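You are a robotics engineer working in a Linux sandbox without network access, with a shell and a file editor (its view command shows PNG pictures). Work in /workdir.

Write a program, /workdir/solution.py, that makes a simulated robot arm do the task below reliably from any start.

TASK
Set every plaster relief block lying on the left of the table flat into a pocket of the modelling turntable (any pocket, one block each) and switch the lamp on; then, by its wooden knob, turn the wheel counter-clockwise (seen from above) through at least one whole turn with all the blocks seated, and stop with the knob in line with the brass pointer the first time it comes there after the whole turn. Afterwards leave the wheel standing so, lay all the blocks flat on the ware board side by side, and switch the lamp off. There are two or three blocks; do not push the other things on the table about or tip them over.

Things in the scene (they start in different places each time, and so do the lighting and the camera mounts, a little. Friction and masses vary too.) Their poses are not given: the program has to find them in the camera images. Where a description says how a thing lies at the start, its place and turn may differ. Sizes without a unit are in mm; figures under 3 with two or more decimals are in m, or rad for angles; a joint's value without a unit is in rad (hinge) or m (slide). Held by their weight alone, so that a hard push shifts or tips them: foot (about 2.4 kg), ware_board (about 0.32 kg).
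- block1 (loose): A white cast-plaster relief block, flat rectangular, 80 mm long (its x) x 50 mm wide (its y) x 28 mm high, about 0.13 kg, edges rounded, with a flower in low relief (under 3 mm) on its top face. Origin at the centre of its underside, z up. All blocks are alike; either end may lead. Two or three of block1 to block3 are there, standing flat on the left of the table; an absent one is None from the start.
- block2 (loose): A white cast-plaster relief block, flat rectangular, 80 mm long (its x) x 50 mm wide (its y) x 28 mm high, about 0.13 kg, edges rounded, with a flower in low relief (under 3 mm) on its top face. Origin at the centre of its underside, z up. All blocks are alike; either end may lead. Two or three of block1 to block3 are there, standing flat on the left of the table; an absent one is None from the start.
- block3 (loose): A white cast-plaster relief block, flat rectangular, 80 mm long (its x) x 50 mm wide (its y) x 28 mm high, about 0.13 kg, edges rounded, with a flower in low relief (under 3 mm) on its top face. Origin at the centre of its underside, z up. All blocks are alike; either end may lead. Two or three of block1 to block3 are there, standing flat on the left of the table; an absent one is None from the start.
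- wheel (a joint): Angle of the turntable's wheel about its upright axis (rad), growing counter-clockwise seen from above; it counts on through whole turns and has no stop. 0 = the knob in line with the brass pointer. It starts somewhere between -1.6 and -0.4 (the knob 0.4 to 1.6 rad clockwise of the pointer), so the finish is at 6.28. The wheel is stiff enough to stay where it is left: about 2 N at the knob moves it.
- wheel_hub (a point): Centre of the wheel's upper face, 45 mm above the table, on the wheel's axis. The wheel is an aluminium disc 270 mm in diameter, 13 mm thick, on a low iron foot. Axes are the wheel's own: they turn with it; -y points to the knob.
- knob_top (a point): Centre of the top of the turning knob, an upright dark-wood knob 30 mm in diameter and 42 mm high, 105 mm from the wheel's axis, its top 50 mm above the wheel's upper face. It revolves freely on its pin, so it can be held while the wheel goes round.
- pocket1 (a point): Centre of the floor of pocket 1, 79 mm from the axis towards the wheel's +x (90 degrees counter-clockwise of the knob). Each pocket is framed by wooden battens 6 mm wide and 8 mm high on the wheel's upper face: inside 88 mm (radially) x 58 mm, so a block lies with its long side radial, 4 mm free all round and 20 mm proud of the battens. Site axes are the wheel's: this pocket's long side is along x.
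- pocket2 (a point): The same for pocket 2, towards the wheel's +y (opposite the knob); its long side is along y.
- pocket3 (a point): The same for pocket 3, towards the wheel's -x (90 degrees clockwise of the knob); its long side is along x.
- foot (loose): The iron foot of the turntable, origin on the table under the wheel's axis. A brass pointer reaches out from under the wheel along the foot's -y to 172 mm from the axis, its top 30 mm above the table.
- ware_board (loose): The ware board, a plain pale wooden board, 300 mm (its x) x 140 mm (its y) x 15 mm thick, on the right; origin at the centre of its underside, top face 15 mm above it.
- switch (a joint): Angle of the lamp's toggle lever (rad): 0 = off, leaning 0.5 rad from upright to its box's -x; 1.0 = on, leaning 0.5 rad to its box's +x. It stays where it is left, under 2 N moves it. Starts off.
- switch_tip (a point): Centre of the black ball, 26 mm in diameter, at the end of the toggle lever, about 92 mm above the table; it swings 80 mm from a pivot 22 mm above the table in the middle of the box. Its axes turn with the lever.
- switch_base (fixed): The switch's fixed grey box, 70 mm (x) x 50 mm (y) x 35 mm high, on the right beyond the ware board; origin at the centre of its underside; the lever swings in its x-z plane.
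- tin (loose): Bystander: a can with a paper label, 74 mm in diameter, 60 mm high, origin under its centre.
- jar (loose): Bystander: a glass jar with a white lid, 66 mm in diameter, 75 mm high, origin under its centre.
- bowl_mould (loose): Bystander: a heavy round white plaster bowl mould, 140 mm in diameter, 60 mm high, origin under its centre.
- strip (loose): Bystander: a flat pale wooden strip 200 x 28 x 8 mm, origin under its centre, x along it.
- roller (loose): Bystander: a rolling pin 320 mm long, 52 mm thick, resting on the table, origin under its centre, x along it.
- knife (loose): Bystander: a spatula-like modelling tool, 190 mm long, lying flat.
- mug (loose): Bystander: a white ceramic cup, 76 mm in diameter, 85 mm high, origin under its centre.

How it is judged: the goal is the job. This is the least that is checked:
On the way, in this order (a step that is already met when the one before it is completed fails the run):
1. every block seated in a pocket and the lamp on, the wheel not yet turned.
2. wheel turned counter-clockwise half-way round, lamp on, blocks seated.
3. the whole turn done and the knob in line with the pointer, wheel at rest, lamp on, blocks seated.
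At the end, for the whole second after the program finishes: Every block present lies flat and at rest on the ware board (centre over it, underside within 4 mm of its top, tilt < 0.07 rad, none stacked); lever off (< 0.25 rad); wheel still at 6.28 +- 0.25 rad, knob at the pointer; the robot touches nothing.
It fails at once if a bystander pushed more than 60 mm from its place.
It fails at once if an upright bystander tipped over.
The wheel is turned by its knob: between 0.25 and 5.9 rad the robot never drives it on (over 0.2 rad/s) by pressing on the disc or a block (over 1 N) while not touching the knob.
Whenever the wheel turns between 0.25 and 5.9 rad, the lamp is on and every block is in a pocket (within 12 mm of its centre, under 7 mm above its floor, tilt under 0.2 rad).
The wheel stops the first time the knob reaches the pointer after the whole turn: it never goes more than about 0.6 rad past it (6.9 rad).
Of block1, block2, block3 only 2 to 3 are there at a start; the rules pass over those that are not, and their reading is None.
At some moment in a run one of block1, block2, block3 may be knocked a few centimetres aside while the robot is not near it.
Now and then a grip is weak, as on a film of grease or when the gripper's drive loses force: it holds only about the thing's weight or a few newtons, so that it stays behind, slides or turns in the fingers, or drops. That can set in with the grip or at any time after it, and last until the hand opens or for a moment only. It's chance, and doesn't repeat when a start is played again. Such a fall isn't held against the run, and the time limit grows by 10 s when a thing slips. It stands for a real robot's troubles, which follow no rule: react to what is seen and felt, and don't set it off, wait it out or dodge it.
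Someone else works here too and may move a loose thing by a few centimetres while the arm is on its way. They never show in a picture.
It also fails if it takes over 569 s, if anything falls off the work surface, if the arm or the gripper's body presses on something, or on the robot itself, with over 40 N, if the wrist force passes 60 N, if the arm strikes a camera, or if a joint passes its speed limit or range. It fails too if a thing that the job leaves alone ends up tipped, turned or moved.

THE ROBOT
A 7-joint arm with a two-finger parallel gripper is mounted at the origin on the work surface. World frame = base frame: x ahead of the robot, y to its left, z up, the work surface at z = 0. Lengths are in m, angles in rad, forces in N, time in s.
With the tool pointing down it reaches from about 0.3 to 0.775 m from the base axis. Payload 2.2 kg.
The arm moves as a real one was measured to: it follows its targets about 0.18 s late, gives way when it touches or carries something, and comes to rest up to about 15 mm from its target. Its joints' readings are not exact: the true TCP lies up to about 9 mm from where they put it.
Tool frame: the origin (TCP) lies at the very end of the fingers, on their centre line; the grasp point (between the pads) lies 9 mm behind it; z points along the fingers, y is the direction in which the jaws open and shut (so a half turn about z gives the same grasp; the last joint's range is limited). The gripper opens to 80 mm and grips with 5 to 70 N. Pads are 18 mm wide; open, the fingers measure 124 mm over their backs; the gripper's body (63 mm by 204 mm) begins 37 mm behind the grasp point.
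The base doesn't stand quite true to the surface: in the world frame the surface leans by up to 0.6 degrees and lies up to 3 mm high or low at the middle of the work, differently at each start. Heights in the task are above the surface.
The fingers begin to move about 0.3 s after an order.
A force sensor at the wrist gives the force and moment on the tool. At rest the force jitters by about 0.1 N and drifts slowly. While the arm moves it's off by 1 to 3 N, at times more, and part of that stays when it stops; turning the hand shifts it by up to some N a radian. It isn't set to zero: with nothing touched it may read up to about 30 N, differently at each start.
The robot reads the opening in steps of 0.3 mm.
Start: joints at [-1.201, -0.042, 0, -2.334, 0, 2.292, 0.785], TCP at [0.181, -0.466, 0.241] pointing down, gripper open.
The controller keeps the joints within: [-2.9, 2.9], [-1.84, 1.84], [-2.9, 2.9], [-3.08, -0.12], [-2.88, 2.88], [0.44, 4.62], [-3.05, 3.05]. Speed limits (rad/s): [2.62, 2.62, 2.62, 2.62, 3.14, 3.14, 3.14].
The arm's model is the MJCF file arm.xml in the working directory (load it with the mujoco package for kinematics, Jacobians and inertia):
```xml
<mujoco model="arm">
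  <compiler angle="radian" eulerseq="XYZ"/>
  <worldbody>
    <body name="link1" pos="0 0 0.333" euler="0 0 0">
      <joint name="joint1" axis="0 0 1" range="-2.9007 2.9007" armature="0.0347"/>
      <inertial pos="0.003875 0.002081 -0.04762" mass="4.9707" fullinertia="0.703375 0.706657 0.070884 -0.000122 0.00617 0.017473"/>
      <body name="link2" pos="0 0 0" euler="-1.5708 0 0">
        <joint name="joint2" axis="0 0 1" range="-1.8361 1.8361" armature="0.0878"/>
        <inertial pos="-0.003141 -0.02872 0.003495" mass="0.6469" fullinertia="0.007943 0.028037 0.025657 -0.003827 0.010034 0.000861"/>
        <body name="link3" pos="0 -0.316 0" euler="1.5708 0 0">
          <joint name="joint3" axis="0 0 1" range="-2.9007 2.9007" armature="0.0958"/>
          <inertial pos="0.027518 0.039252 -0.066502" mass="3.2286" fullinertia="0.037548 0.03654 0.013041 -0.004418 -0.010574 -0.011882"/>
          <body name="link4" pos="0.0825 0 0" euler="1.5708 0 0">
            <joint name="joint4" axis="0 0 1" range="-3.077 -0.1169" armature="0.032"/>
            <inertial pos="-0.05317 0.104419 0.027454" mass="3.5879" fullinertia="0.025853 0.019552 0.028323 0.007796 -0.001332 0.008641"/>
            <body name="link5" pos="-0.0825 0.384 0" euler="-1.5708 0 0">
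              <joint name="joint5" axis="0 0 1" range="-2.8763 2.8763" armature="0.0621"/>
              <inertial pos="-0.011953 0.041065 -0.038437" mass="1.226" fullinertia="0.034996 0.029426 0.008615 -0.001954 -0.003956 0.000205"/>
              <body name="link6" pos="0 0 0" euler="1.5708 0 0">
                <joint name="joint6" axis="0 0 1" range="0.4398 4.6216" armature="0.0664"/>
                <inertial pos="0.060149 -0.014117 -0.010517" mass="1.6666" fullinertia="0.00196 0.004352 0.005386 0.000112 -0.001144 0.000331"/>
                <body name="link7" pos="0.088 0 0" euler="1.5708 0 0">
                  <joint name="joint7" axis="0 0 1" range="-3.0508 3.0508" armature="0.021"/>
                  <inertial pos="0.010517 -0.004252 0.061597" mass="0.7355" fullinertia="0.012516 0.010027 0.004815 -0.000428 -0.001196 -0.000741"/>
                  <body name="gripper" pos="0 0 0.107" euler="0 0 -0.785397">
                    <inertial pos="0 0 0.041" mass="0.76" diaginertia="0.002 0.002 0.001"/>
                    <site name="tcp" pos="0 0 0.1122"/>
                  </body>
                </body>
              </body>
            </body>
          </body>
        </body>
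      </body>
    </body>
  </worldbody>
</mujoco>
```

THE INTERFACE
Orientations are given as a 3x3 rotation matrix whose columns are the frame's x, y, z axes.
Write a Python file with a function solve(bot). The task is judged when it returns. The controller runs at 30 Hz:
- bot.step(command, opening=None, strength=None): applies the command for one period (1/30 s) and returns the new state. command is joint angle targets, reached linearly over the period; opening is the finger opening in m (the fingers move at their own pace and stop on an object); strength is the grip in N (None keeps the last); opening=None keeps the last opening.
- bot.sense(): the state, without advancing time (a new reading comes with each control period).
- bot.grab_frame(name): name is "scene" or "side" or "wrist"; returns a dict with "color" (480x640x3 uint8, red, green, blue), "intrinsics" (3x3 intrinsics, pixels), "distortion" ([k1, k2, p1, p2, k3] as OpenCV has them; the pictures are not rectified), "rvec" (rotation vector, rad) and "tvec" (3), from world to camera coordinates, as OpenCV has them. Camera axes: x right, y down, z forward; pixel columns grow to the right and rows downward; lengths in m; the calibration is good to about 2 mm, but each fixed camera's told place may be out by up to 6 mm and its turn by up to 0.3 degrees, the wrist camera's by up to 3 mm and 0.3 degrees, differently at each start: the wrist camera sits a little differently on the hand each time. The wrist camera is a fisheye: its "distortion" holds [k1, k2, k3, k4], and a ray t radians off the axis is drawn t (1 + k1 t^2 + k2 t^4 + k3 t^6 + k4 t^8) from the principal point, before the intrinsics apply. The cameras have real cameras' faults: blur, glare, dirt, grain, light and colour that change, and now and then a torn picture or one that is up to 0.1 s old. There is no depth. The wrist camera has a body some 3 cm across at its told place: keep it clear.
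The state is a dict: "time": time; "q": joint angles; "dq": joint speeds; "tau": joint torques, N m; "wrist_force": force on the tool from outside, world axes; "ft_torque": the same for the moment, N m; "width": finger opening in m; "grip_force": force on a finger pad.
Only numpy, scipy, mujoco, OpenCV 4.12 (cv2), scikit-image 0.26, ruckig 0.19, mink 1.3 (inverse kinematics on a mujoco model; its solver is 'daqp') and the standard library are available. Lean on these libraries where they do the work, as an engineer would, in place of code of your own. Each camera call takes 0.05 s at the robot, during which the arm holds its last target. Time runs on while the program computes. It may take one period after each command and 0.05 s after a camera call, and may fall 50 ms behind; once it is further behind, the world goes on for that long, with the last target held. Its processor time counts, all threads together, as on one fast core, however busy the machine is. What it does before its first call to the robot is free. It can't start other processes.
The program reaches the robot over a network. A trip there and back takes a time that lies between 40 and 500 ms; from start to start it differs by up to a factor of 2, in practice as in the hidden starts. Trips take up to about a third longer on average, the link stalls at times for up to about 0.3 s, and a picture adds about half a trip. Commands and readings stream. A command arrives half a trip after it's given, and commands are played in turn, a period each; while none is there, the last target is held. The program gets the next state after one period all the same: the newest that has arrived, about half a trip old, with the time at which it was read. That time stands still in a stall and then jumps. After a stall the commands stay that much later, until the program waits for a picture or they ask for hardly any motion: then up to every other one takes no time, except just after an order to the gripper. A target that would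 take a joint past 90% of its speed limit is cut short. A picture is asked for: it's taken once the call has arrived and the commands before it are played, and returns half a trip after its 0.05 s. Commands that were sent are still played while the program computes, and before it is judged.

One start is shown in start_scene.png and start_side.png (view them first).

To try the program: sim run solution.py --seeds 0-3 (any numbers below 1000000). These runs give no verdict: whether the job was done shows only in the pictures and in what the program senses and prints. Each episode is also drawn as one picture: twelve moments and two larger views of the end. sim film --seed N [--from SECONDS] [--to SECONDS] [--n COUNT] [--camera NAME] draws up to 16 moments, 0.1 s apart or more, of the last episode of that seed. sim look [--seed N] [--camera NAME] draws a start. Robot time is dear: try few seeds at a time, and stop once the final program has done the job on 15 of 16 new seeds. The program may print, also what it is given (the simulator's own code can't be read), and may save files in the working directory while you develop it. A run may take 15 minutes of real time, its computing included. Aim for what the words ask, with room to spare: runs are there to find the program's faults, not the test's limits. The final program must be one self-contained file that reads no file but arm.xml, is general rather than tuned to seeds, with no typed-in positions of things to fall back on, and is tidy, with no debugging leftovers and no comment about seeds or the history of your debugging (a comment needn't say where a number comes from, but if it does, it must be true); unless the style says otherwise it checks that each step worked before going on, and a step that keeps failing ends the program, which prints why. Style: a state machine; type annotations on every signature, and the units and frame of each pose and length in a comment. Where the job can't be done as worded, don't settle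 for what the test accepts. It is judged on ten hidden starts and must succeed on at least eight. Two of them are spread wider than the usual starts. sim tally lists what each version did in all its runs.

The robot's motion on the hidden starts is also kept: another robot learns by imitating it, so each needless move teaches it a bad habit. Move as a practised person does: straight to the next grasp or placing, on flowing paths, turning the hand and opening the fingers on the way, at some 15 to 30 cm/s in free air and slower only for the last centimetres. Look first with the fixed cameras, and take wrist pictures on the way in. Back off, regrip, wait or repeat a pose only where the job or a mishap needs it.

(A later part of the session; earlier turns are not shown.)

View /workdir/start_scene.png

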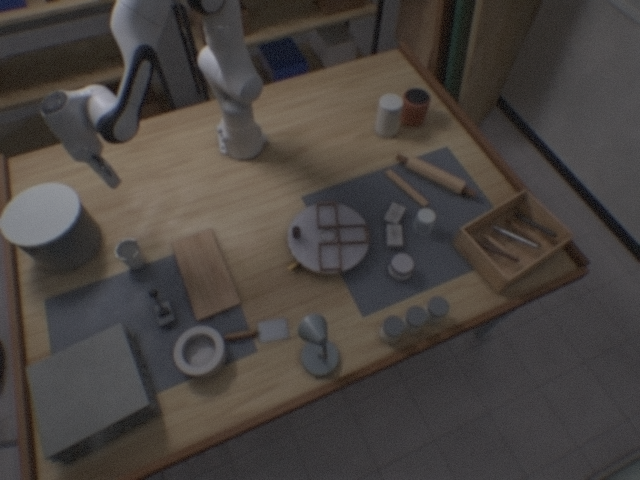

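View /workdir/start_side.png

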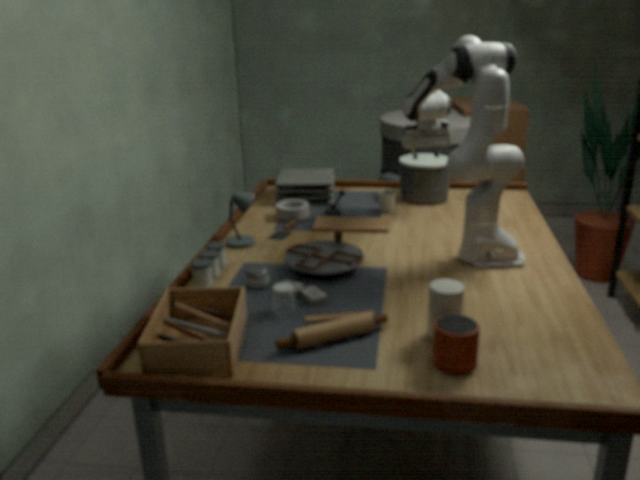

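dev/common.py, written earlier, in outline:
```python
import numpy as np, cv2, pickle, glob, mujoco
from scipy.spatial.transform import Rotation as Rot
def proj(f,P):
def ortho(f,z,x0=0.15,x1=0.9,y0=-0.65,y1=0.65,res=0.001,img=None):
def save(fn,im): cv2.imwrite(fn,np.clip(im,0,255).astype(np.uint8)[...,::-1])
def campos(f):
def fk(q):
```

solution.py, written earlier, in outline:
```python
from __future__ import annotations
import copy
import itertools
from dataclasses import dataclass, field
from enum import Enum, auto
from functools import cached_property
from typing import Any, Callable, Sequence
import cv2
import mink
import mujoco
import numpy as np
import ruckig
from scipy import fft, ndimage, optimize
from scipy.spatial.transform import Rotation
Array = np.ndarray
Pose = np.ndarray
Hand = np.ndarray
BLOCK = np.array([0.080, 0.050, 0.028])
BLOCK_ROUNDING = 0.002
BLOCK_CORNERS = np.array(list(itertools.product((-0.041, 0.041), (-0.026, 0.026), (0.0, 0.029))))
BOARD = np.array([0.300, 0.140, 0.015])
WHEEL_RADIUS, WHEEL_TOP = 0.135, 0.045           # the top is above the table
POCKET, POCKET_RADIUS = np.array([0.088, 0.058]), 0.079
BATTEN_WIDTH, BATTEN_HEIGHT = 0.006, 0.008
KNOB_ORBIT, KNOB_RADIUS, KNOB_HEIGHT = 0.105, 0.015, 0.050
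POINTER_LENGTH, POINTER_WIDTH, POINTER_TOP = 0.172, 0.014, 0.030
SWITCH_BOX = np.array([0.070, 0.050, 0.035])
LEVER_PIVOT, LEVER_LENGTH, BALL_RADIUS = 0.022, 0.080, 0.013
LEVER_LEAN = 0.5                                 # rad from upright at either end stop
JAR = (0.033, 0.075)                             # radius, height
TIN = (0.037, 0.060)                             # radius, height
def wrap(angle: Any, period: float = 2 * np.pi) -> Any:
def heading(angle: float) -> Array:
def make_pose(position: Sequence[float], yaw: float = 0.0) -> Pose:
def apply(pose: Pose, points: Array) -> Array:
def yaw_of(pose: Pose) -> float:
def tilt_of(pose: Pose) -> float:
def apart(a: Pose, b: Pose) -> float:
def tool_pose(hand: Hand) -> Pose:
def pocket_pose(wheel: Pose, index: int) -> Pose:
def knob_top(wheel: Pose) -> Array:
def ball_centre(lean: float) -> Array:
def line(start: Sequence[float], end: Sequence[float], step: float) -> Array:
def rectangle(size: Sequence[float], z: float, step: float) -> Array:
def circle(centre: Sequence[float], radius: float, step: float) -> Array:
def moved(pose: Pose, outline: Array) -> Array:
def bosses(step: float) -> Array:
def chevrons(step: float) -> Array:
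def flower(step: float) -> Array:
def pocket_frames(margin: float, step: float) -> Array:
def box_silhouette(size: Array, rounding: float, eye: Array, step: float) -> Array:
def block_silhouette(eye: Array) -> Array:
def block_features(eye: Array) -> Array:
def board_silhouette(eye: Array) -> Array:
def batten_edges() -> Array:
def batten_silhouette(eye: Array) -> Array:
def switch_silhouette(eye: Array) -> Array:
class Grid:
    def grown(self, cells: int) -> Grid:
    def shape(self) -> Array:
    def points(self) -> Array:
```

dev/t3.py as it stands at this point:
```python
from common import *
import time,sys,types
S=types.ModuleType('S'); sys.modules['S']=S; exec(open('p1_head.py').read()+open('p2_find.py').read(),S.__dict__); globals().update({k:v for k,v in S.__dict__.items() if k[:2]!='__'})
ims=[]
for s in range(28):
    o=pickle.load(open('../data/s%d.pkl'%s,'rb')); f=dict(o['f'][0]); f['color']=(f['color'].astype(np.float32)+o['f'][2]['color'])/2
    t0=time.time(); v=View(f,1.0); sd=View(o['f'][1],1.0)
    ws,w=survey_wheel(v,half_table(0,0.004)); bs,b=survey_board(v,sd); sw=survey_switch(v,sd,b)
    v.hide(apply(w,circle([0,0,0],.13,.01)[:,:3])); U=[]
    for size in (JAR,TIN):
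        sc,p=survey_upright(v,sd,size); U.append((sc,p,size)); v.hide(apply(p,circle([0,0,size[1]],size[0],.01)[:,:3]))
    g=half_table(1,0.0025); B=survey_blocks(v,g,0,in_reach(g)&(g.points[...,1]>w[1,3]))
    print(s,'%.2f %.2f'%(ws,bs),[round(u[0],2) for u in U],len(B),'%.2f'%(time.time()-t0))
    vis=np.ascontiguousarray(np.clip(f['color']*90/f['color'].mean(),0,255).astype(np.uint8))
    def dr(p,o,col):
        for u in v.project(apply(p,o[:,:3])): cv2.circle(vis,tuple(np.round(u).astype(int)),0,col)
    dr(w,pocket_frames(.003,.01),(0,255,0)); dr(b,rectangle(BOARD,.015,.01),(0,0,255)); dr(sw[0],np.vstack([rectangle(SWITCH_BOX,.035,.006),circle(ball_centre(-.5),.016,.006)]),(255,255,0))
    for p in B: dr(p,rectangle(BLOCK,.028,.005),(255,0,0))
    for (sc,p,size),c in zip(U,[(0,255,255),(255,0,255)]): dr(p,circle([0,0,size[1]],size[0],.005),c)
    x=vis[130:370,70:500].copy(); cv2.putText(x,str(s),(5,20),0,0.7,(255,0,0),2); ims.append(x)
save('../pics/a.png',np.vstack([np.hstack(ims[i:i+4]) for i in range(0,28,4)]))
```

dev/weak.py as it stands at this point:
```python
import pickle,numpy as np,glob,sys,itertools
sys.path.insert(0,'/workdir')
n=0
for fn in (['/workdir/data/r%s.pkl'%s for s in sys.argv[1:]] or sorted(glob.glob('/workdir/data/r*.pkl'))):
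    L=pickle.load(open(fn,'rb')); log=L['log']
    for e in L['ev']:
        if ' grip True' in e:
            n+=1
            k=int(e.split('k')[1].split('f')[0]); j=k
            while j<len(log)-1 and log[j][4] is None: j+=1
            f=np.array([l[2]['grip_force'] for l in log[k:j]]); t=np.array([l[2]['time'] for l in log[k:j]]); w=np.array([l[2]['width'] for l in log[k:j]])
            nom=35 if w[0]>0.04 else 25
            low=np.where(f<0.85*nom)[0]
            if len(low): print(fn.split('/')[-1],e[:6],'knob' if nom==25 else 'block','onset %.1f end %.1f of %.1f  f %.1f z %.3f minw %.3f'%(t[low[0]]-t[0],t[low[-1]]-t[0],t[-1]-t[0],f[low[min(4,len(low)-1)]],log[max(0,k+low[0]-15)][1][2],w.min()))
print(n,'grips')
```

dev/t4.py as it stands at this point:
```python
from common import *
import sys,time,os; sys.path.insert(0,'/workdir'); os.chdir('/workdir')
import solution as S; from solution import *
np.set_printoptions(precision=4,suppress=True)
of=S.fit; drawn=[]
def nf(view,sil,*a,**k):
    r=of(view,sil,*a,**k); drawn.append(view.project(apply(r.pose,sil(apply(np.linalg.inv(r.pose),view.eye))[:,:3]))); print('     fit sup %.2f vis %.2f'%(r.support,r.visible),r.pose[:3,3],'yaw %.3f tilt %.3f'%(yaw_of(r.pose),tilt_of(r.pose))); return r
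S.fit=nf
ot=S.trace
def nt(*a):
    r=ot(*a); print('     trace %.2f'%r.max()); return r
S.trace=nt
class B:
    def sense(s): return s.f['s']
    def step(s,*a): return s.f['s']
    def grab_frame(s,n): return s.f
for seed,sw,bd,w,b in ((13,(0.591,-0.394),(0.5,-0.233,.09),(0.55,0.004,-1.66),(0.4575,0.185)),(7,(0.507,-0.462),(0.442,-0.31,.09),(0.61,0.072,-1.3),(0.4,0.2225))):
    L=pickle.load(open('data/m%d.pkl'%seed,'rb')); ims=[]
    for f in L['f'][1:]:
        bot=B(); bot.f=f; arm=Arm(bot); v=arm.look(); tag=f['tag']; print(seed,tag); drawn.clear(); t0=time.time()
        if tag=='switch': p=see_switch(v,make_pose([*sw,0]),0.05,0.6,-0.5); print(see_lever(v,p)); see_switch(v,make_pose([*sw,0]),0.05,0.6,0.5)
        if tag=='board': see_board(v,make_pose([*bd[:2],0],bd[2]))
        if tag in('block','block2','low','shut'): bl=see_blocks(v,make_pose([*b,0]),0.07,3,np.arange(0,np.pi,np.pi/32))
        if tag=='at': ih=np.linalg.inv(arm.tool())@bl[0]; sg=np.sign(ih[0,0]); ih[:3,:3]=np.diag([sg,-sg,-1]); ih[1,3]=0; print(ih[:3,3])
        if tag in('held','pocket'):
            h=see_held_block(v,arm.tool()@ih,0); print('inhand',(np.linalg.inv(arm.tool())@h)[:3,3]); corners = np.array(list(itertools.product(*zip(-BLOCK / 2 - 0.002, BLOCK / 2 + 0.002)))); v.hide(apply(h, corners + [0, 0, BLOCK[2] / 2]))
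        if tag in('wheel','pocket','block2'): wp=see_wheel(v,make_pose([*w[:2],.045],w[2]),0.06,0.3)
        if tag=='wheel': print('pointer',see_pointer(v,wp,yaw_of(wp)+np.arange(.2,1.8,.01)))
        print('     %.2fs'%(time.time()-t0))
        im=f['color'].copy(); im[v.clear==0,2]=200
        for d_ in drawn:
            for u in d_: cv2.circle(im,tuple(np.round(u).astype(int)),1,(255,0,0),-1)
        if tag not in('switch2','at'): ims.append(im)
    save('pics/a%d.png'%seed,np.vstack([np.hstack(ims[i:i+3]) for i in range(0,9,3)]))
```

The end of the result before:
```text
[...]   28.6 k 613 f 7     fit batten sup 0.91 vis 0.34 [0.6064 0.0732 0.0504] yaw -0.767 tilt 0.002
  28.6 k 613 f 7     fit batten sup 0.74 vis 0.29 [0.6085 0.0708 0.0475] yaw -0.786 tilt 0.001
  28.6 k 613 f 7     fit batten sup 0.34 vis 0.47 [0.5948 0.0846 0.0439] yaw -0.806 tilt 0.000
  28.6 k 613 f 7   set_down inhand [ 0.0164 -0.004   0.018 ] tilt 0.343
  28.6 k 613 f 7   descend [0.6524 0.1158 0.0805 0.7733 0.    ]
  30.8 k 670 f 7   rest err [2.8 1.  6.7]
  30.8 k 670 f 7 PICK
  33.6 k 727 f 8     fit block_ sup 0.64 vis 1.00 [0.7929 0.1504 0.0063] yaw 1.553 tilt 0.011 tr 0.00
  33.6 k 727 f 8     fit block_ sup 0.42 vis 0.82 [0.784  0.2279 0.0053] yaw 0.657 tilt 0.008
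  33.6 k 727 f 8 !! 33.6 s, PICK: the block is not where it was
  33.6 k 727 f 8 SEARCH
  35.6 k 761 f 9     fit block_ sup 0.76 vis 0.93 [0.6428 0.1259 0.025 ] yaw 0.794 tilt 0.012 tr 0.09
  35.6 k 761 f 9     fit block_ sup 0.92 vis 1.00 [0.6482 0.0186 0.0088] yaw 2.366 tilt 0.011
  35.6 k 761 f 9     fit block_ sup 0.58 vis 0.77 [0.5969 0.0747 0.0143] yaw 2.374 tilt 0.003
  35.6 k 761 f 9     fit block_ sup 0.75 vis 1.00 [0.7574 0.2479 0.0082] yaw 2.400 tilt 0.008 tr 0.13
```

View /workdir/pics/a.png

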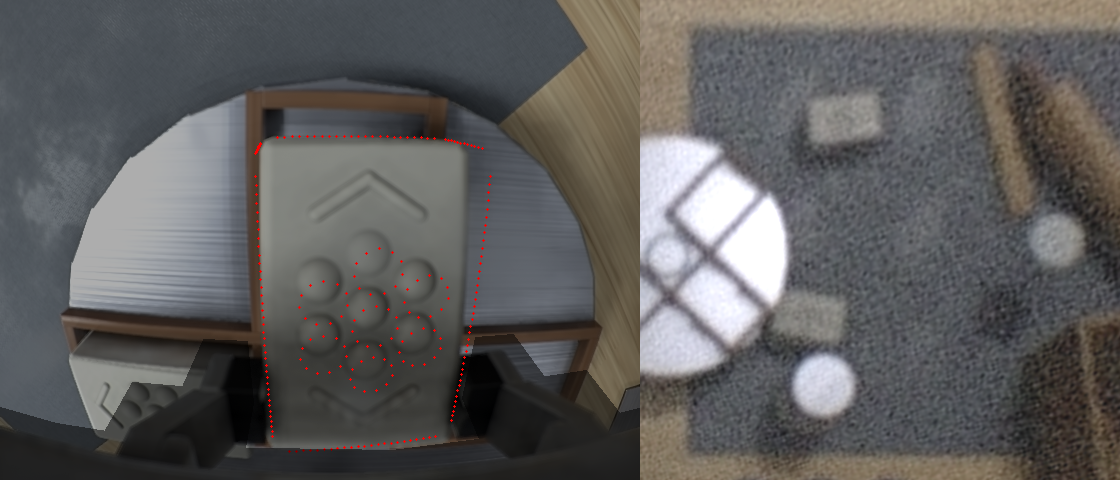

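```bash
cd /workdir/dev; cat > t4.py <<'EOF'
from common import *
import sys,types,os
S=types.ModuleType('S'); sys.modules['S']=S; exec(open('p1_head.py').read()+open('p2_find.py').read(),S.__dict__); globals().update({k:v for k,v in S.__dict__.items() if k[:2]!='__'})
def frames(s):
    if s<28:
        o=pickle.load(open('../data/s%d.pkl'%s,'rb'))['f']; return o[0],o[2],o[1]
    return pickle.load(open('../data/r%d.pkl'%s,'rb'))['f'][:3]
for s in list(range(28))+[int(x) for x in sys.argv[1:]]:
    a,b,c=frames(s); f=dict(a); f['color']=(a['color'].astype(np.float32)+b['color'])/2
    scene=v=View(f,1.0); sd=View(c,1.0)
    ws,w=survey_wheel(v,half_table(0,0.004))
    v.hide(apply(w,circle([0,0,0],.13,.01)[:,:3]))
    for size in (JAR,TIN):
        sc,p=survey_upright(v,sd,size); v.hide(apply(p,circle([0,0,size[1]],size[0],.01)[:,:3]))
    grid=half_table(1,0.0025); allowed=in_reach(grid)&(grid.points[...,1]>.08); z=0
    B=survey_blocks(v,grid,0,allowed)
    yaws = np.arange(0, np.pi, np.pi / 36); top = BLOCK[2] - 0.001
    scores = match(scene, rectangle(BLOCK, top, 0.002), grid, z, yaws, FIXED_FLOOR) * allowed
    face = np.vstack([rectangle(BLOCK - inset, top, 0.004) for inset in (0.012, 0.024, 0.036)]); out=[]; b0=None
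    for score, pose in peaks(scores, grid, z, yaws, 8, 0.045):
        inside = colour_at(scene, apply(pose, face[:, :3])); outside = colour_at(scene, apply(pose, rectangle(BLOCK + 0.024, top, 0.004)[:, :3]))
        acc=any(apart(pose,x)<1e-6 for x in B)
        if acc and b0 is None: b0=inside
        if acc or (score>0.33 and inside[2]-outside[2]>0.0): out.append('%s%.2f c%.2f b%+.2f r%+.2f'%('*' if acc else ' ',score,inside[2]-outside[2],(inside-b0)[1] if b0 is not None else 9,(inside-b0)@[1,0,-1] if b0 is not None else 9))
    print('%3d'%s,' |'.join(out))
EOF
python t4.py 100 101 102 103
python - <<'EOF'
from common import *
import sys; sys.path.insert(0,'/workdir'); import solution as S
np.set_printoptions(precision=1,suppress=True)
for fn in sorted(glob.glob('/workdir/data/r*.pkl')):
    L=pickle.load(open(fn,'rb')); n=0
    for i,f in enumerate(L['f']):
        if f['tag']!='turn' or n: continue
        n+=1
        W=[x for x in f['fits'] if x[0].startswith('batten')]
        if not W: continue
        w=max(W,key=lambda x:x[2])[1]; v=S.View(f,0.8); out=[]
        for c,a,clear in f['calls']:
            if c=='see_blocks':
                v.clear=clear; r=S.see_blocks(v,*a)
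                if not r: out.append('none'); continue
                p=r[0]; pk=min((S.pocket_pose(w,k) for k in range(3)),key=lambda q:S.apart(q,p))
                top=S.apply(p,np.array([0,0,.028])); t2=v.eye+(top-v.eye)*(pk[2,3]+.028-v.eye[2])/(top[2]-v.eye[2])
                out.append('%s -> %s t%.2f'%(1e3*S.apply(np.linalg.inv(pk),p[:3,3]),1e3*S.apply(np.linalg.inv(pk),t2)[:2],S.tilt_of(p)))
        print(fn[-8:],' | '.join(out))
EOF
```

```text
  0 *0.84 c0.37 b+0.00 r+0.00 |*0.84 c0.38 b-0.04 r+0.00 |*0.70 c0.22 b+0.05 r+0.05
  1 *0.82 c0.37 b+0.00 r+0.00 |*0.77 c0.26 b+0.01 r-0.00 |*0.77 c0.26 b+0.01 r+0.00 | 0.44 c0.12 b-0.17 r+0.24
  2 *0.84 c0.45 b+0.00 r+0.00 |*0.83 c0.38 b+0.02 r+0.00 |*0.81 c0.37 b+0.04 r+0.01 | 0.48 c0.03 b-0.12 r+0.33
  3 *0.81 c0.30 b+0.00 r+0.00 |*0.81 c0.41 b+0.02 r+0.01 |*0.80 c0.30 b-0.01 r+0.01 | 0.54 c0.06 b-0.13 r+0.32 | 0.45 c0.01 b-0.22 r+0.37 | 0.42 c0.16 b-0.29 r+0.09
  4 *0.83 c0.34 b+0.00 r+0.00 |*0.82 c0.38 b+0.05 r-0.00 |*0.82 c0.28 b+0.09 r-0.01 | 0.53 c0.06 b-0.20 r+0.30 | 0.44 c0.05 b-0.17 r+0.30 | 0.41 c0.09 b-0.19 r+0.13
  5 *0.81 c0.28 b+0.00 r+0.00 |*0.80 c0.27 b-0.02 r+0.00 |*0.79 c0.28 b-0.05 r-0.01 | 0.65 c0.04 b-0.40 r-0.09 | 0.42 c0.09 b-0.14 r+0.21
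  6 *0.80 c0.17 b+0.00 r+0.00 |*0.79 c0.17 b+0.01 r-0.00 | 0.48 c0.07 b-0.07 r+0.21
  7 *0.78 c0.42 b+0.00 r+0.00 |*0.76 c0.40 b-0.00 r-0.01 | 0.45 c0.22 b-0.15 r+0.33 | 0.40 c0.01 b-0.44 r-0.11 | 0.40 c0.01 b-0.44 r-0.10
  8 *0.82 c0.44 b+0.00 r+0.00 |*0.80 c0.33 b-0.09 r+0.00 |*0.80 c0.34 b-0.09 r+0.01 | 0.60 c0.03 b-0.27 r-0.10
  9 *0.83 c0.30 b+0.00 r+0.00 |*0.83 c0.34 b+0.01 r-0.00 |*0.70 c0.28 b+0.05 r+0.01
 10 *0.85 c0.27 b+0.00 r+0.00 |*0.83 c0.24 b+0.04 r+0.01 |*0.82 c0.25 b+0.04 r+0.01 | 0.48 c0.08 b-0.13 r+0.31 | 0.42 c0.12 b-0.14 r+0.19
 11 *0.80 c0.40 b+0.00 r+0.00 |*0.78 c0.42 b+0.00 r-0.01 |*0.75 c0.33 b+0.12 r+0.00 | 0.54 c0.08 b+0.13 r+0.33 | 0.50 c0.06 b+0.13 r+0.34 | 0.39 c0.05 b+0.13 r+0.33
 12 *0.83 c0.33 b+0.00 r+0.00 |*0.76 c0.37 b+0.04 r+0.02 | 0.55 c0.26 b-0.17 r+0.29 | 0.49 c0.22 b-0.18 r+0.28
 13 *0.84 c0.28 b+0.00 r+0.00 |*0.83 c0.29 b-0.00 r-0.01 |*0.82 c0.32 b-0.02 r+0.01 | 0.46 c0.08 b-0.18 r+0.24
 14 *0.84 c0.40 b+0.00 r+0.00 |*0.82 c0.38 b-0.02 r-0.01 |*0.73 c0.38 b-0.14 r+0.00 | 0.49 c0.23 b-0.40 r+0.24
 15 *0.79 c0.41 b+0.00 r+0.00 |*0.74 c0.41 b-0.00 r-0.00 |*0.70 c0.34 b-0.07 r+0.02 | 0.43 c0.10 b-0.35 r+0.29 | 0.34 c0.00 b-0.47 r-0.11
 16 *0.80 c0.27 b+0.00 r+0.00 |*0.73 c0.22 b-0.05 r-0.01 |*0.72 c0.25 b-0.05 r+0.01 | 0.49 c0.05 b-0.19 r+0.27 | 0.48 c0.10 b-0.16 r+0.26 | 0.45 c0.06 b+0.01 r+0.22
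 17 *0.85 c0.27 b+0.00 r+0.00 |*0.83 c0.41 b+0.01 r-0.00 |*0.83 c0.24 b+0.03 r+0.00
 18 *0.80 c0.35 b+0.00 r+0.00 |*0.80 c0.49 b+0.14 r+0.00 |*0.79 c0.32 b+0.17 r+0.00
 19 *0.79 c0.25 b+0.00 r+0.00 |*0.55 c0.16 b+0.02 r+0.05 | 0.41 c0.05 b-0.23 r+0.19 | 0.41 c0.15 b-0.14 r+0.33 | 0.39 c0.08 b-0.07 r+0.30
 20 *0.77 c0.52 b+0.00 r+0.00 |*0.71 c0.37 b-0.27 r+0.01 |*0.61 c0.30 b-0.30 r+0.02
 21 *0.74 c0.25 b+0.00 r+0.00 |*0.73 c0.26 b-0.01 r+0.00 |*0.61 c0.20 b-0.03 r+0.01 | 0.36 c0.05 b-0.20 r+0.29
 22 *0.82 c0.31 b+0.00 r+0.00 |*0.81 c0.37 b+0.02 r-0.02 | 0.46 c0.04 b+0.10 r+0.23 | 0.41 c0.02 b-0.35 r-0.01 | 0.41 c0.16 b+0.09 r+0.25
 23 *0.79 c0.38 b+0.00 r+0.00 |*0.75 c0.37 b-0.02 r+0.00 |*0.68 c0.33 b-0.02 r-0.00 | 0.45 c0.13 b-0.18 r+0.35 | 0.39 c0.04 b-0.01 r+0.32
 24 *0.84 c0.20 b+0.00 r+0.00 |*0.76 c0.19 b-0.04 r+0.01 | 0.48 c0.17 b-0.08 r+0.27
 25 *0.76 c0.29 b+0.00 r+0.00 |*0.73 c0.29 b+0.01 r-0.01 | 0.51 c0.31 b-0.01 r+0.27 | 0.49 c0.30 b-0.03 r+0.29 | 0.36 c0.00 b-0.27 r+0.22 | 0.34 c0.28 b-0.02 r+0.29
 26 *0.82 c0.42 b+0.00 r+0.00 |*0.80 c0.37 b+0.03 r-0.00
 27 *0.81 c0.35 b+0.00 r+0.00 |*0.80 c0.36 b+0.01 r-0.00 | 0.54 c0.24 b-0.17 r+0.29 | 0.46 c0.20 b-0.18 r+0.30 | 0.35 c0.16 b-0.19 r+0.30
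r101.pkl [  5.1  -2.1 -16.7] -> [0.9 4.2] t0.01 | [ 1.1  2.  -5.9] -> [-1.1 -0.4] t0.01
r102.pkl [-1.9 -6.3 -7.2] -> [-3.8 -3. ] t0.02 | [ 3.  -1.6 -1.4] -> [ 2.1 -1.5] t0.00
r103.pkl [ 0.5 -0.8 -0.7] -> [ 0.5 -1.4] t0.01 | [-1.4 -0.2 -5.2] -> [-3.5  2.2] t0.00 | [-0.3 -1.2  1.7] -> [ 1.2 -0.7] t0.02
/r13.pkl [ 1.4  3.3 -2.4] -> [0.4 3.3] t0.03 | [15.4 -2.3  4.2] -> [17.3 -2.9] t0.04 | [-1.1 -1.6 -0.3] -> [-1.2 -0.7] t0.03
/r14.pkl [ 0.7 -1.9  0.1] -> [ 0.6 -1.8] t0.01 | [ 1.   0.5 -1. ] -> [0.7 0.6] t0.01 | [-0.1 -2.3 -5.7] -> [-2.9 -3.4] t0.01
/r17.pkl [2.3 0.2 2.2] -> [2.6 0.1] t0.01 | [ 2.7  5.  -4.6] -> [1.4 4.2] t0.01 | [0.7 0.7 1.3] -> [ 1.1 -0.3] t0.03
/r20.pkl [ 1.5  0.9 -0.8] -> [1.5 0.3] t0.03 | [-3.9 -0.  -1.1] -> [-4.4 -0.3] t0.00 | [ 1.4 -2.4  0.3] -> [ 1.2 -3.4] t0.04
/r26.pkl [-2.4 -1.8 -1.6] -> [-2.4 -1.7] t0.02 | [-1.5 -2.5  0.7] -> [-1.6 -2. ] t0.03
a/r5.pkl [ 1.4 -0.4 -0.4] -> [ 0.9 -0.4] t0.02 | [ 1.5 -2.4 -4.4] -> [-1.3 -0.4] t0.01 | [ 3.   1.3 -1.4] -> [2.  0.7] t0.01
a/r7.pkl [ 0.3 -0.1 -5.4] -> [-2.2  2.6] t0.02 | [ 0.4  2.3 -0.9] -> [0.1 1.7] t0.01
a/r9.pkl [-1.   4.6  0.9] -> [-1.2  4.4] t0.03 | [ 2.6  3.8 -3.3] -> [1.2 2.9] t0.01 | [-1.4 -2.3 -4.2] -> [-2.1 -0.8] t0.01
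Traceback (most recent call last):
  File "/workdir/dev/t4.py", line 9, in <module>
    a,b,c=frames(s); f=dict(a); f['color']=(a['color'].astype(np.float32)+b['color'])/2
          ~~~~~~^^^
  File "/workdir/dev/t4.py", line 7, in frames
    return pickle.load(open('../data/r%d.pkl'%s,'rb'))['f'][:3]
           ~~~~~~~~~~~^^^^^^^^^^^^^^^^^^^^^^^^^^^^^^^^
ModuleNotFoundError: No module named 'solution'
```

```bash
cd /workdir/dev; sed -i "s/^import sys,types,os/import sys,types,os; sys.path.insert(0,'\/workdir')/; s/list(range(28))+//" t4.py; python t4.py 100 101 102 103
```

```text
100 *0.79 c0.29 b+0.00 r+0.00 |*0.65 c0.29 b-0.06 r+0.01 |*0.42 c0.09 b-0.41 r-0.10
101 *0.84 c0.33 b+0.00 r+0.00 |*0.82 c0.37 b-0.01 r+0.00 | 0.55 c0.15 b-0.16 r+0.26
102 *0.78 c0.41 b+0.00 r+0.00 |*0.72 c0.40 b-0.03 r+0.00 | 0.47 c0.16 b-0.16 r+0.36 | 0.39 c0.14 b-0.16 r+0.38
103 *0.82 c0.33 b+0.00 r+0.00 |*0.82 c0.39 b-0.03 r-0.01 | 0.47 c0.11 b-0.21 r+0.23 |*0.47 c0.13 b+0.03 r+0.01
```

```bash
cd /workdir/dev; python - <<'EOF'
from common import *
import sys; sys.path.insert(0,'/workdir'); import solution as S
ims=[]
for s in (103,19,20):
    if s==19: o=pickle.load(open('../data/s19.pkl','rb'))['f']; F=[o[0],o[2],o[1]]
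    else: F=pickle.load(open('/workdir/data/r%d.pkl'%s,'rb'))['f']
    sc=np.mean([F[i]['color'] for i in (0,1)],axis=0); o=ortho(F[0],0.028,0.3,0.85,0.05,0.6,0.00115,img=sc.astype(np.float32))[:480]; o=cv2.resize(o*110/o.mean(),(480,480))
    ims.append(np.vstack([o,F[2]['color'][:,:480]]))
save('/workdir/pics/a.png',np.hstack(ims))
EOF
```

View /workdir/pics/a.png

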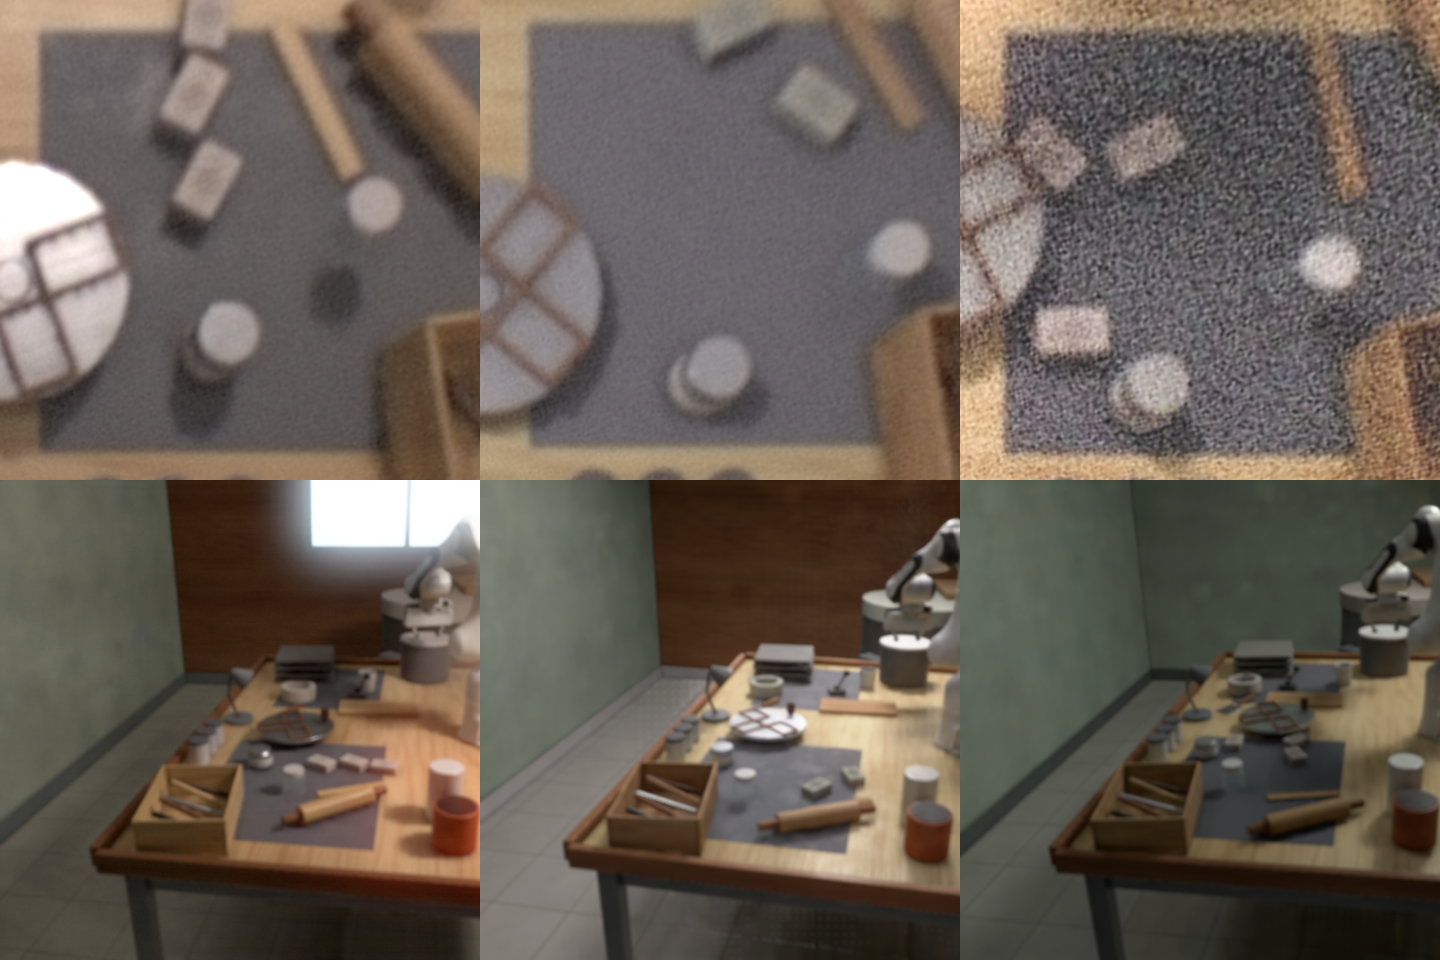

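```bash
cd /workdir/dev; cat > t5.py <<'EOF'
from common import *
import sys,types,os; sys.path.insert(0,'/workdir')
S=types.ModuleType('S'); sys.modules['S']=S; exec(open('p1_head.py').read()+open('p2_find.py').read(),S.__dict__); globals().update({k:v for k,v in S.__dict__.items() if k[:2]!='__'})
def frames(s):
    if s<28:
        o=pickle.load(open('../data/s%d.pkl'%s,'rb'))['f']; return o[0],o[2],o[1]
    return pickle.load(open('../data/r%d.pkl'%s,'rb'))['f'][:3]
rng=np.random.default_rng(0)
for s,noise in [(s,0) for s in list(range(28))+[100,101,102,103]]+[(s,n) for s in (103,19,21,0) for n in (.15,.25)]:
    a,b,c=frames(s); f=dict(a); f['color']=(a['color'].astype(np.float32)+b['color'])/2
    f['color']=np.maximum(0,f['color']+noise*f['color'].mean()*rng.normal(size=f['color'].shape))
    scene=v=View(f,1.0); sd=View(c,1.0)
    ws,w=survey_wheel(v,half_table(0,0.004))
    v.hide(apply(w,circle([0,0,0],.13,.01)[:,:3]))
    for size in (JAR,TIN):
        sc,p=survey_upright(v,sd,size); v.hide(apply(p,circle([0,0,size[1]],size[0],.01)[:,:3]))
    grid=half_table(1,0.0025); allowed=in_reach(grid)&(grid.points[...,1]>.08); z=0
    B=survey_blocks(v,grid,0,allowed)
    yaws = np.arange(0, np.pi, np.pi / 36); top = BLOCK[2] - 0.001
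    edge = match(scene, rectangle(BLOCK, top, 0.002), grid, z, yaws, FIXED_FLOOR) * allowed
    face = np.vstack([rectangle(BLOCK - inset, top, 0.004) for inset in (0.012, 0.024, 0.036)]); out=[]
    b0=colour_at(scene,apply(B[0],face[:,:3])); d=cv2.GaussianBlur(scene.image,(0,0),1.2)-b0.astype(np.float32)
    like=-np.hypot(np.clip((d[...,0]-d[...,2])/0.25,-1,1),np.minimum(d[...,1],0)/0.5)
    col=match(scene, rectangle(BLOCK, top, 0.002), grid, z, yaws, 0.05,like) * allowed
    scores=(edge+col)/2
    for score, pose in peaks(scores, grid, z, yaws, 8, 0.045):
        inside = colour_at(scene, apply(pose, face[:, :3])); outside = colour_at(scene, apply(pose, rectangle(BLOCK + 0.024, top, 0.004)[:, :3]))
        acc=any(apart(pose,x)<.012 for x in B); r=(inside-b0)@[1,0,-1]
        if acc or (score>0.3 and abs(r)<.15): out.append('%s%.2f c%.2f b%+.2f r%+.2f'%('*' if acc else ' ',score,inside[2]-outside[2],(inside-b0)[1],r))
    print('%3d'%s,noise,' |'.join(out))
EOF
python t5.py
```

```text
  0 0 *0.86 c0.37 b+0.00 r+0.00 |*0.86 c0.38 b-0.04 r+0.00 |*0.76 c0.22 b+0.04 r+0.04 | 0.39 c0.83 b+0.50 r+0.00 | 0.37 c-0.06 b-0.38 r-0.05 | 0.35 c0.44 b+0.06 r-0.01 | 0.32 c0.00 b-0.35 r-0.09
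  1 0 *0.85 c0.37 b+0.00 r+0.00 |*0.80 c0.26 b+0.01 r-0.00 |*0.79 c0.26 b+0.01 r+0.00 | 0.36 c0.24 b+0.00 r-0.00 | 0.34 c-0.04 b-0.34 r-0.06 | 0.34 c-0.18 b-0.28 r-0.07
  2 0 *0.87 c0.45 b+0.00 r+0.00 |*0.86 c0.38 b+0.02 r+0.01 |*0.84 c0.38 b+0.05 r+0.00 | 0.44 c-0.00 b-0.35 r+0.02 | 0.41 c-0.08 b-0.37 r+0.07 | 0.38 c-0.14 b-0.41 r+0.00 | 0.34 c-0.03 b-0.41 r-0.06
  3 0 *0.83 c0.41 b+0.02 r+0.01 |*0.83 c0.30 b+0.00 r+0.00 |*0.82 c0.30 b-0.01 r+0.01 | 0.48 c-0.00 b-0.33 r+0.05 | 0.40 c-0.02 b-0.29 r-0.04 | 0.40 c0.38 b+0.02 r+0.01 | 0.39 c0.20 b-0.17 r+0.13
  4 0 *0.86 c0.34 b+0.00 r+0.00 |*0.85 c0.38 b+0.05 r-0.00 |*0.83 c0.28 b+0.09 r-0.01 | 0.39 c-0.04 b-0.25 r-0.03 | 0.37 c0.11 b-0.31 r-0.09 | 0.35 c-0.04 b-0.34 r-0.11 | 0.32 c0.01 b-0.34 r-0.11
  5 0 *0.83 c0.28 b+0.00 r-0.00 |*0.82 c0.28 b-0.05 r-0.01 |*0.79 c0.27 b-0.02 r+0.00 | 0.50 c0.01 b-0.39 r-0.08 | 0.38 c0.94 b+0.61 r-0.05 | 0.36 c0.08 b-0.20 r-0.07 | 0.35 c0.00 b-0.22 r-0.01 | 0.35 c0.06 b-0.28 r-0.08
  6 0 *0.81 c0.17 b+0.00 r+0.00 |*0.80 c0.17 b+0.01 r-0.00 | 0.44 c0.16 b+0.00 r+0.01 | 0.36 c-0.02 b-0.17 r-0.09 | 0.35 c-0.01 b-0.27 r-0.09
  7 0 *0.83 c0.42 b+0.00 r+0.00 |*0.82 c0.40 b-0.00 r-0.01 | 0.32 c-0.10 b-0.44 r-0.07 | 0.32 c-0.00 b-0.38 r-0.08
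  8 0 *0.85 c0.44 b+0.00 r+0.00 |*0.83 c0.34 b-0.09 r+0.01 |*0.83 c0.33 b-0.09 r+0.00 | 0.58 c0.03 b-0.27 r-0.09 | 0.45 c0.31 b-0.09 r+0.01 | 0.36 c-0.00 b-0.27 r-0.05 | 0.35 c0.32 b+0.03 r-0.06 | 0.33 c0.01 b-0.48 r-0.06
  9 0 *0.85 c0.29 b+0.00 r-0.00 |*0.85 c0.34 b+0.01 r-0.00 |*0.76 c0.28 b+0.05 r+0.01 | 0.41 c-0.07 b-0.35 r-0.08 | 0.36 c0.86 b+0.56 r-0.03 | 0.34 c-0.00 b-0.29 r-0.08 | 0.32 c-0.04 b-0.31 r-0.06 | 0.31 c-0.04 b-0.22 r+0.05
 10 0 *0.88 c0.27 b+0.00 r+0.00 |*0.85 c0.24 b+0.04 r+0.01 |*0.85 c0.25 b+0.04 r+0.01 | 0.40 c0.02 b-0.33 r-0.10 | 0.36 c-0.11 b-0.26 r-0.08 | 0.36 c0.65 b+0.33 r-0.04 | 0.33 c-0.13 b-0.35 r-0.10
 11 0 *0.84 c0.40 b-0.01 r+0.00 |*0.83 c0.42 b+0.00 r-0.01 |*0.73 c0.33 b+0.12 r+0.00 | 0.38 c-0.06 b-0.06 r-0.08 | 0.34 c0.25 b+0.00 r+0.00 | 0.33 c-0.03 b-0.07 r-0.07 | 0.31 c-0.10 b-0.28 r-0.05
 12 0 *0.85 c0.33 b+0.00 r+0.00 |*0.78 c0.37 b+0.04 r+0.02 | 0.41 c0.23 b-0.01 r+0.03 | 0.40 c-0.05 b-0.34 r-0.06 | 0.35 c-0.04 b-0.31 r-0.06 | 0.34 c0.21 b-0.13 r-0.03
 13 0 *0.86 c0.28 b+0.00 r+0.00 |*0.86 c0.29 b-0.00 r-0.01 |*0.85 c0.32 b-0.02 r+0.01 | 0.51 c-0.04 b-0.38 r-0.08 | 0.42 c-0.02 b-0.35 r-0.04 | 0.40 c0.27 b-0.01 r+0.01 | 0.36 c0.49 b+0.16 r-0.07
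 14 0 *0.87 c0.40 b-0.00 r-0.00 |*0.85 c0.38 b-0.02 r-0.01 |*0.77 c0.38 b-0.14 r+0.00 | 0.36 c0.37 b-0.07 r-0.06
 15 0 *0.84 c0.41 b+0.00 r+0.00 |*0.80 c0.41 b-0.00 r-0.00 |*0.77 c0.34 b-0.07 r+0.02 | 0.35 c0.34 b-0.00 r+0.00 | 0.33 c0.04 b-0.46 r-0.12 | 0.32 c0.39 b-0.08 r-0.04
 16 0 *0.83 c0.27 b+0.00 r+0.00 |*0.76 c0.25 b-0.05 r+0.01 |*0.75 c0.22 b-0.05 r-0.01 | 0.38 c-0.02 b-0.24 r-0.08 | 0.37 c-0.01 b-0.24 r-0.06 | 0.33 c0.35 b+0.06 r-0.04
 17 0 *0.86 c0.27 b+0.00 r+0.00 |*0.86 c0.41 b+0.01 r-0.00 |*0.84 c0.24 b+0.03 r+0.00 | 0.40 c0.90 b+0.64 r-0.05 | 0.38 c0.09 b-0.07 r+0.11 | 0.33 c0.42 b+0.18 r-0.03 | 0.33 c-0.08 b-0.31 r-0.09
 18 0 *0.85 c0.35 b+0.00 r+0.00 |*0.82 c0.50 b+0.14 r+0.00 |*0.77 c0.31 b+0.16 r-0.00 | 0.46 c-0.19 b-0.09 r-0.00 | 0.39 c-0.08 b-0.29 r-0.06 | 0.33 c-0.02 b-0.33 r-0.08 | 0.33 c-0.01 b-0.21 r-0.04
 19 0 *0.79 c0.25 b+0.00 r+0.00 |*0.68 c0.16 b+0.02 r+0.05 | 0.40 c-0.11 b-0.21 r-0.05 | 0.40 c-0.02 b-0.23 r-0.06 | 0.38 c-0.09 b-0.40 r+0.09 | 0.33 c0.22 b-0.05 r-0.03 | 0.32 c0.04 b-0.23 r-0.09 | 0.32 c0.29 b+0.05 r-0.02
 20 0 *0.84 c0.52 b+0.00 r+0.00 |*0.79 c0.37 b-0.26 r+0.01 |*0.69 c0.30 b-0.30 r+0.02 | 0.37 c-0.12 b-0.38 r-0.05 | 0.35 c0.21 b-0.24 r-0.04 | 0.32 c0.40 b-0.07 r-0.08 | 0.31 c0.06 b-0.39 r-0.10 | 0.30 c-0.19 b-0.48 r-0.01
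 21 0 *0.79 c0.25 b+0.00 r+0.00 |*0.79 c0.26 b-0.01 r+0.00 |*0.69 c0.20 b-0.03 r+0.01 | 0.38 c-0.05 b-0.20 r-0.08 | 0.32 c0.39 b-0.01 r-0.05 | 0.30 c0.00 b-0.29 r-0.03
 22 0 *0.84 c0.31 b+0.00 r+0.00 |*0.84 c0.37 b+0.02 r-0.02 | 0.41 c-0.03 b-0.36 r+0.04 | 0.38 c-0.06 b-0.28 r+0.01 | 0.34 c0.15 b-0.17 r-0.03 | 0.33 c-0.02 b-0.37 r+0.01 | 0.32 c0.02 b-0.35 r-0.01
 23 0 *0.83 c0.38 b+0.00 r+0.00 |*0.80 c0.37 b-0.02 r+0.00 |*0.74 c0.33 b-0.02 r-0.00 | 0.40 c-0.11 b-0.29 r-0.03 | 0.38 c0.39 b+0.04 r+0.01 | 0.36 c0.33 b-0.01 r-0.03 | 0.33 c0.34 b-0.05 r-0.02
 24 0 *0.86 c0.20 b+0.00 r+0.00 |*0.80 c0.19 b-0.04 r+0.01 | 0.41 c-0.04 b-0.31 r-0.06 | 0.36 c0.56 b+0.30 r-0.04 | 0.34 c-0.03 b-0.30 r-0.06 | 0.34 c-0.03 b-0.28 r-0.07 | 0.33 c-0.01 b-0.29 r-0.08
 25 0 *0.80 c0.29 b+0.00 r+0.00 |*0.79 c0.29 b+0.01 r-0.01 | 0.38 c0.01 b-0.21 r-0.07 | 0.33 c0.00 b-0.29 r-0.08 | 0.31 c0.05 b-0.22 r-0.03 | 0.30 c0.06 b-0.27 r-0.12
 26 0 *0.86 c0.42 b+0.00 r+0.00 |*0.84 c0.37 b+0.03 r-0.00 | 0.40 c-0.07 b-0.46 r-0.09 | 0.33 c0.27 b-0.18 r-0.04 | 0.33 c0.39 b-0.01 r-0.05 | 0.32 c0.02 b-0.43 r-0.11
 27 0 *0.84 c0.35 b+0.00 r+0.00 |*0.83 c0.36 b+0.01 r-0.00 | 0.39 c0.28 b-0.08 r+0.04 | 0.36 c-0.01 b-0.34 r-0.08 | 0.34 c0.30 b-0.05 r+0.00 | 0.30 c0.11 b-0.22 r-0.03
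100 0 *0.82 c0.28 b+0.00 r+0.00 |*0.70 c0.29 b-0.05 r+0.01 |*0.42 c0.07 b-0.41 r-0.10 | 0.38 c-0.04 b-0.42 r-0.05 | 0.32 c0.11 b-0.23 r-0.08 | 0.32 c-0.09 b-0.29 r-0.06
101 0 *0.87 c0.33 b+0.00 r+0.01 |*0.86 c0.37 b-0.01 r+0.00 | 0.46 c-0.02 b-0.39 r-0.11 | 0.39 c0.16 b-0.23 r-0.07 | 0.38 c0.39 b+0.02 r-0.06 | 0.38 c0.12 b-0.39 r-0.12
102 0 *0.84 c0.42 b-0.00 r-0.00 |*0.78 c0.40 b-0.03 r+0.00 | 0.37 c-0.08 b-0.40 r-0.04 | 0.31 c0.43 b-0.03 r-0.01 | 0.30 c0.15 b-0.29 r-0.05
103 0 *0.86 c0.40 b-0.03 r-0.01 |*0.85 c0.33 b+0.00 r+0.00 |*0.62 c0.14 b+0.03 r+0.01 | 0.34 c0.19 b+0.01 r+0.00 | 0.34 c0.35 b-0.11 r-0.06
103 0.15 *0.82 c0.39 b+0.00 r+0.00 |*0.80 c0.33 b+0.02 r+0.00 | 0.56 c0.16 b+0.05 r+0.02 | 0.33 c0.23 b+0.02 r-0.01 | 0.32 c-0.24 b-0.30 r-0.07 | 0.30 c0.35 b-0.04 r-0.05
103 0.25 *0.74 c0.38 b-0.00 r+0.01 |*0.72 c0.36 b+0.04 r+0.03 | 0.48 c0.14 b+0.05 r+0.08 | 0.34 c-0.20 b-0.30 r-0.01 | 0.30 c0.00 b-0.47 r-0.04
 19 0.15 *0.66 c0.25 b+0.00 r+0.00 | 0.60 c0.18 b+0.00 r+0.05 | 0.35 c-0.12 b-0.20 r-0.05 | 0.34 c-0.01 b-0.24 r-0.07 | 0.31 c-0.04 b-0.21 r-0.01 | 0.31 c0.04 b-0.23 r-0.08
Traceback (most recent call last):
  File "/workdir/dev/t5.py", line 22, in <module>
    b0=colour_at(scene,apply(B[0],face[:,:3])); d=cv2.GaussianBlur(scene.image,(0,0),1.2)-b0.astype(np.float32)
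                             ~^^^
IndexError: list index out of range
```

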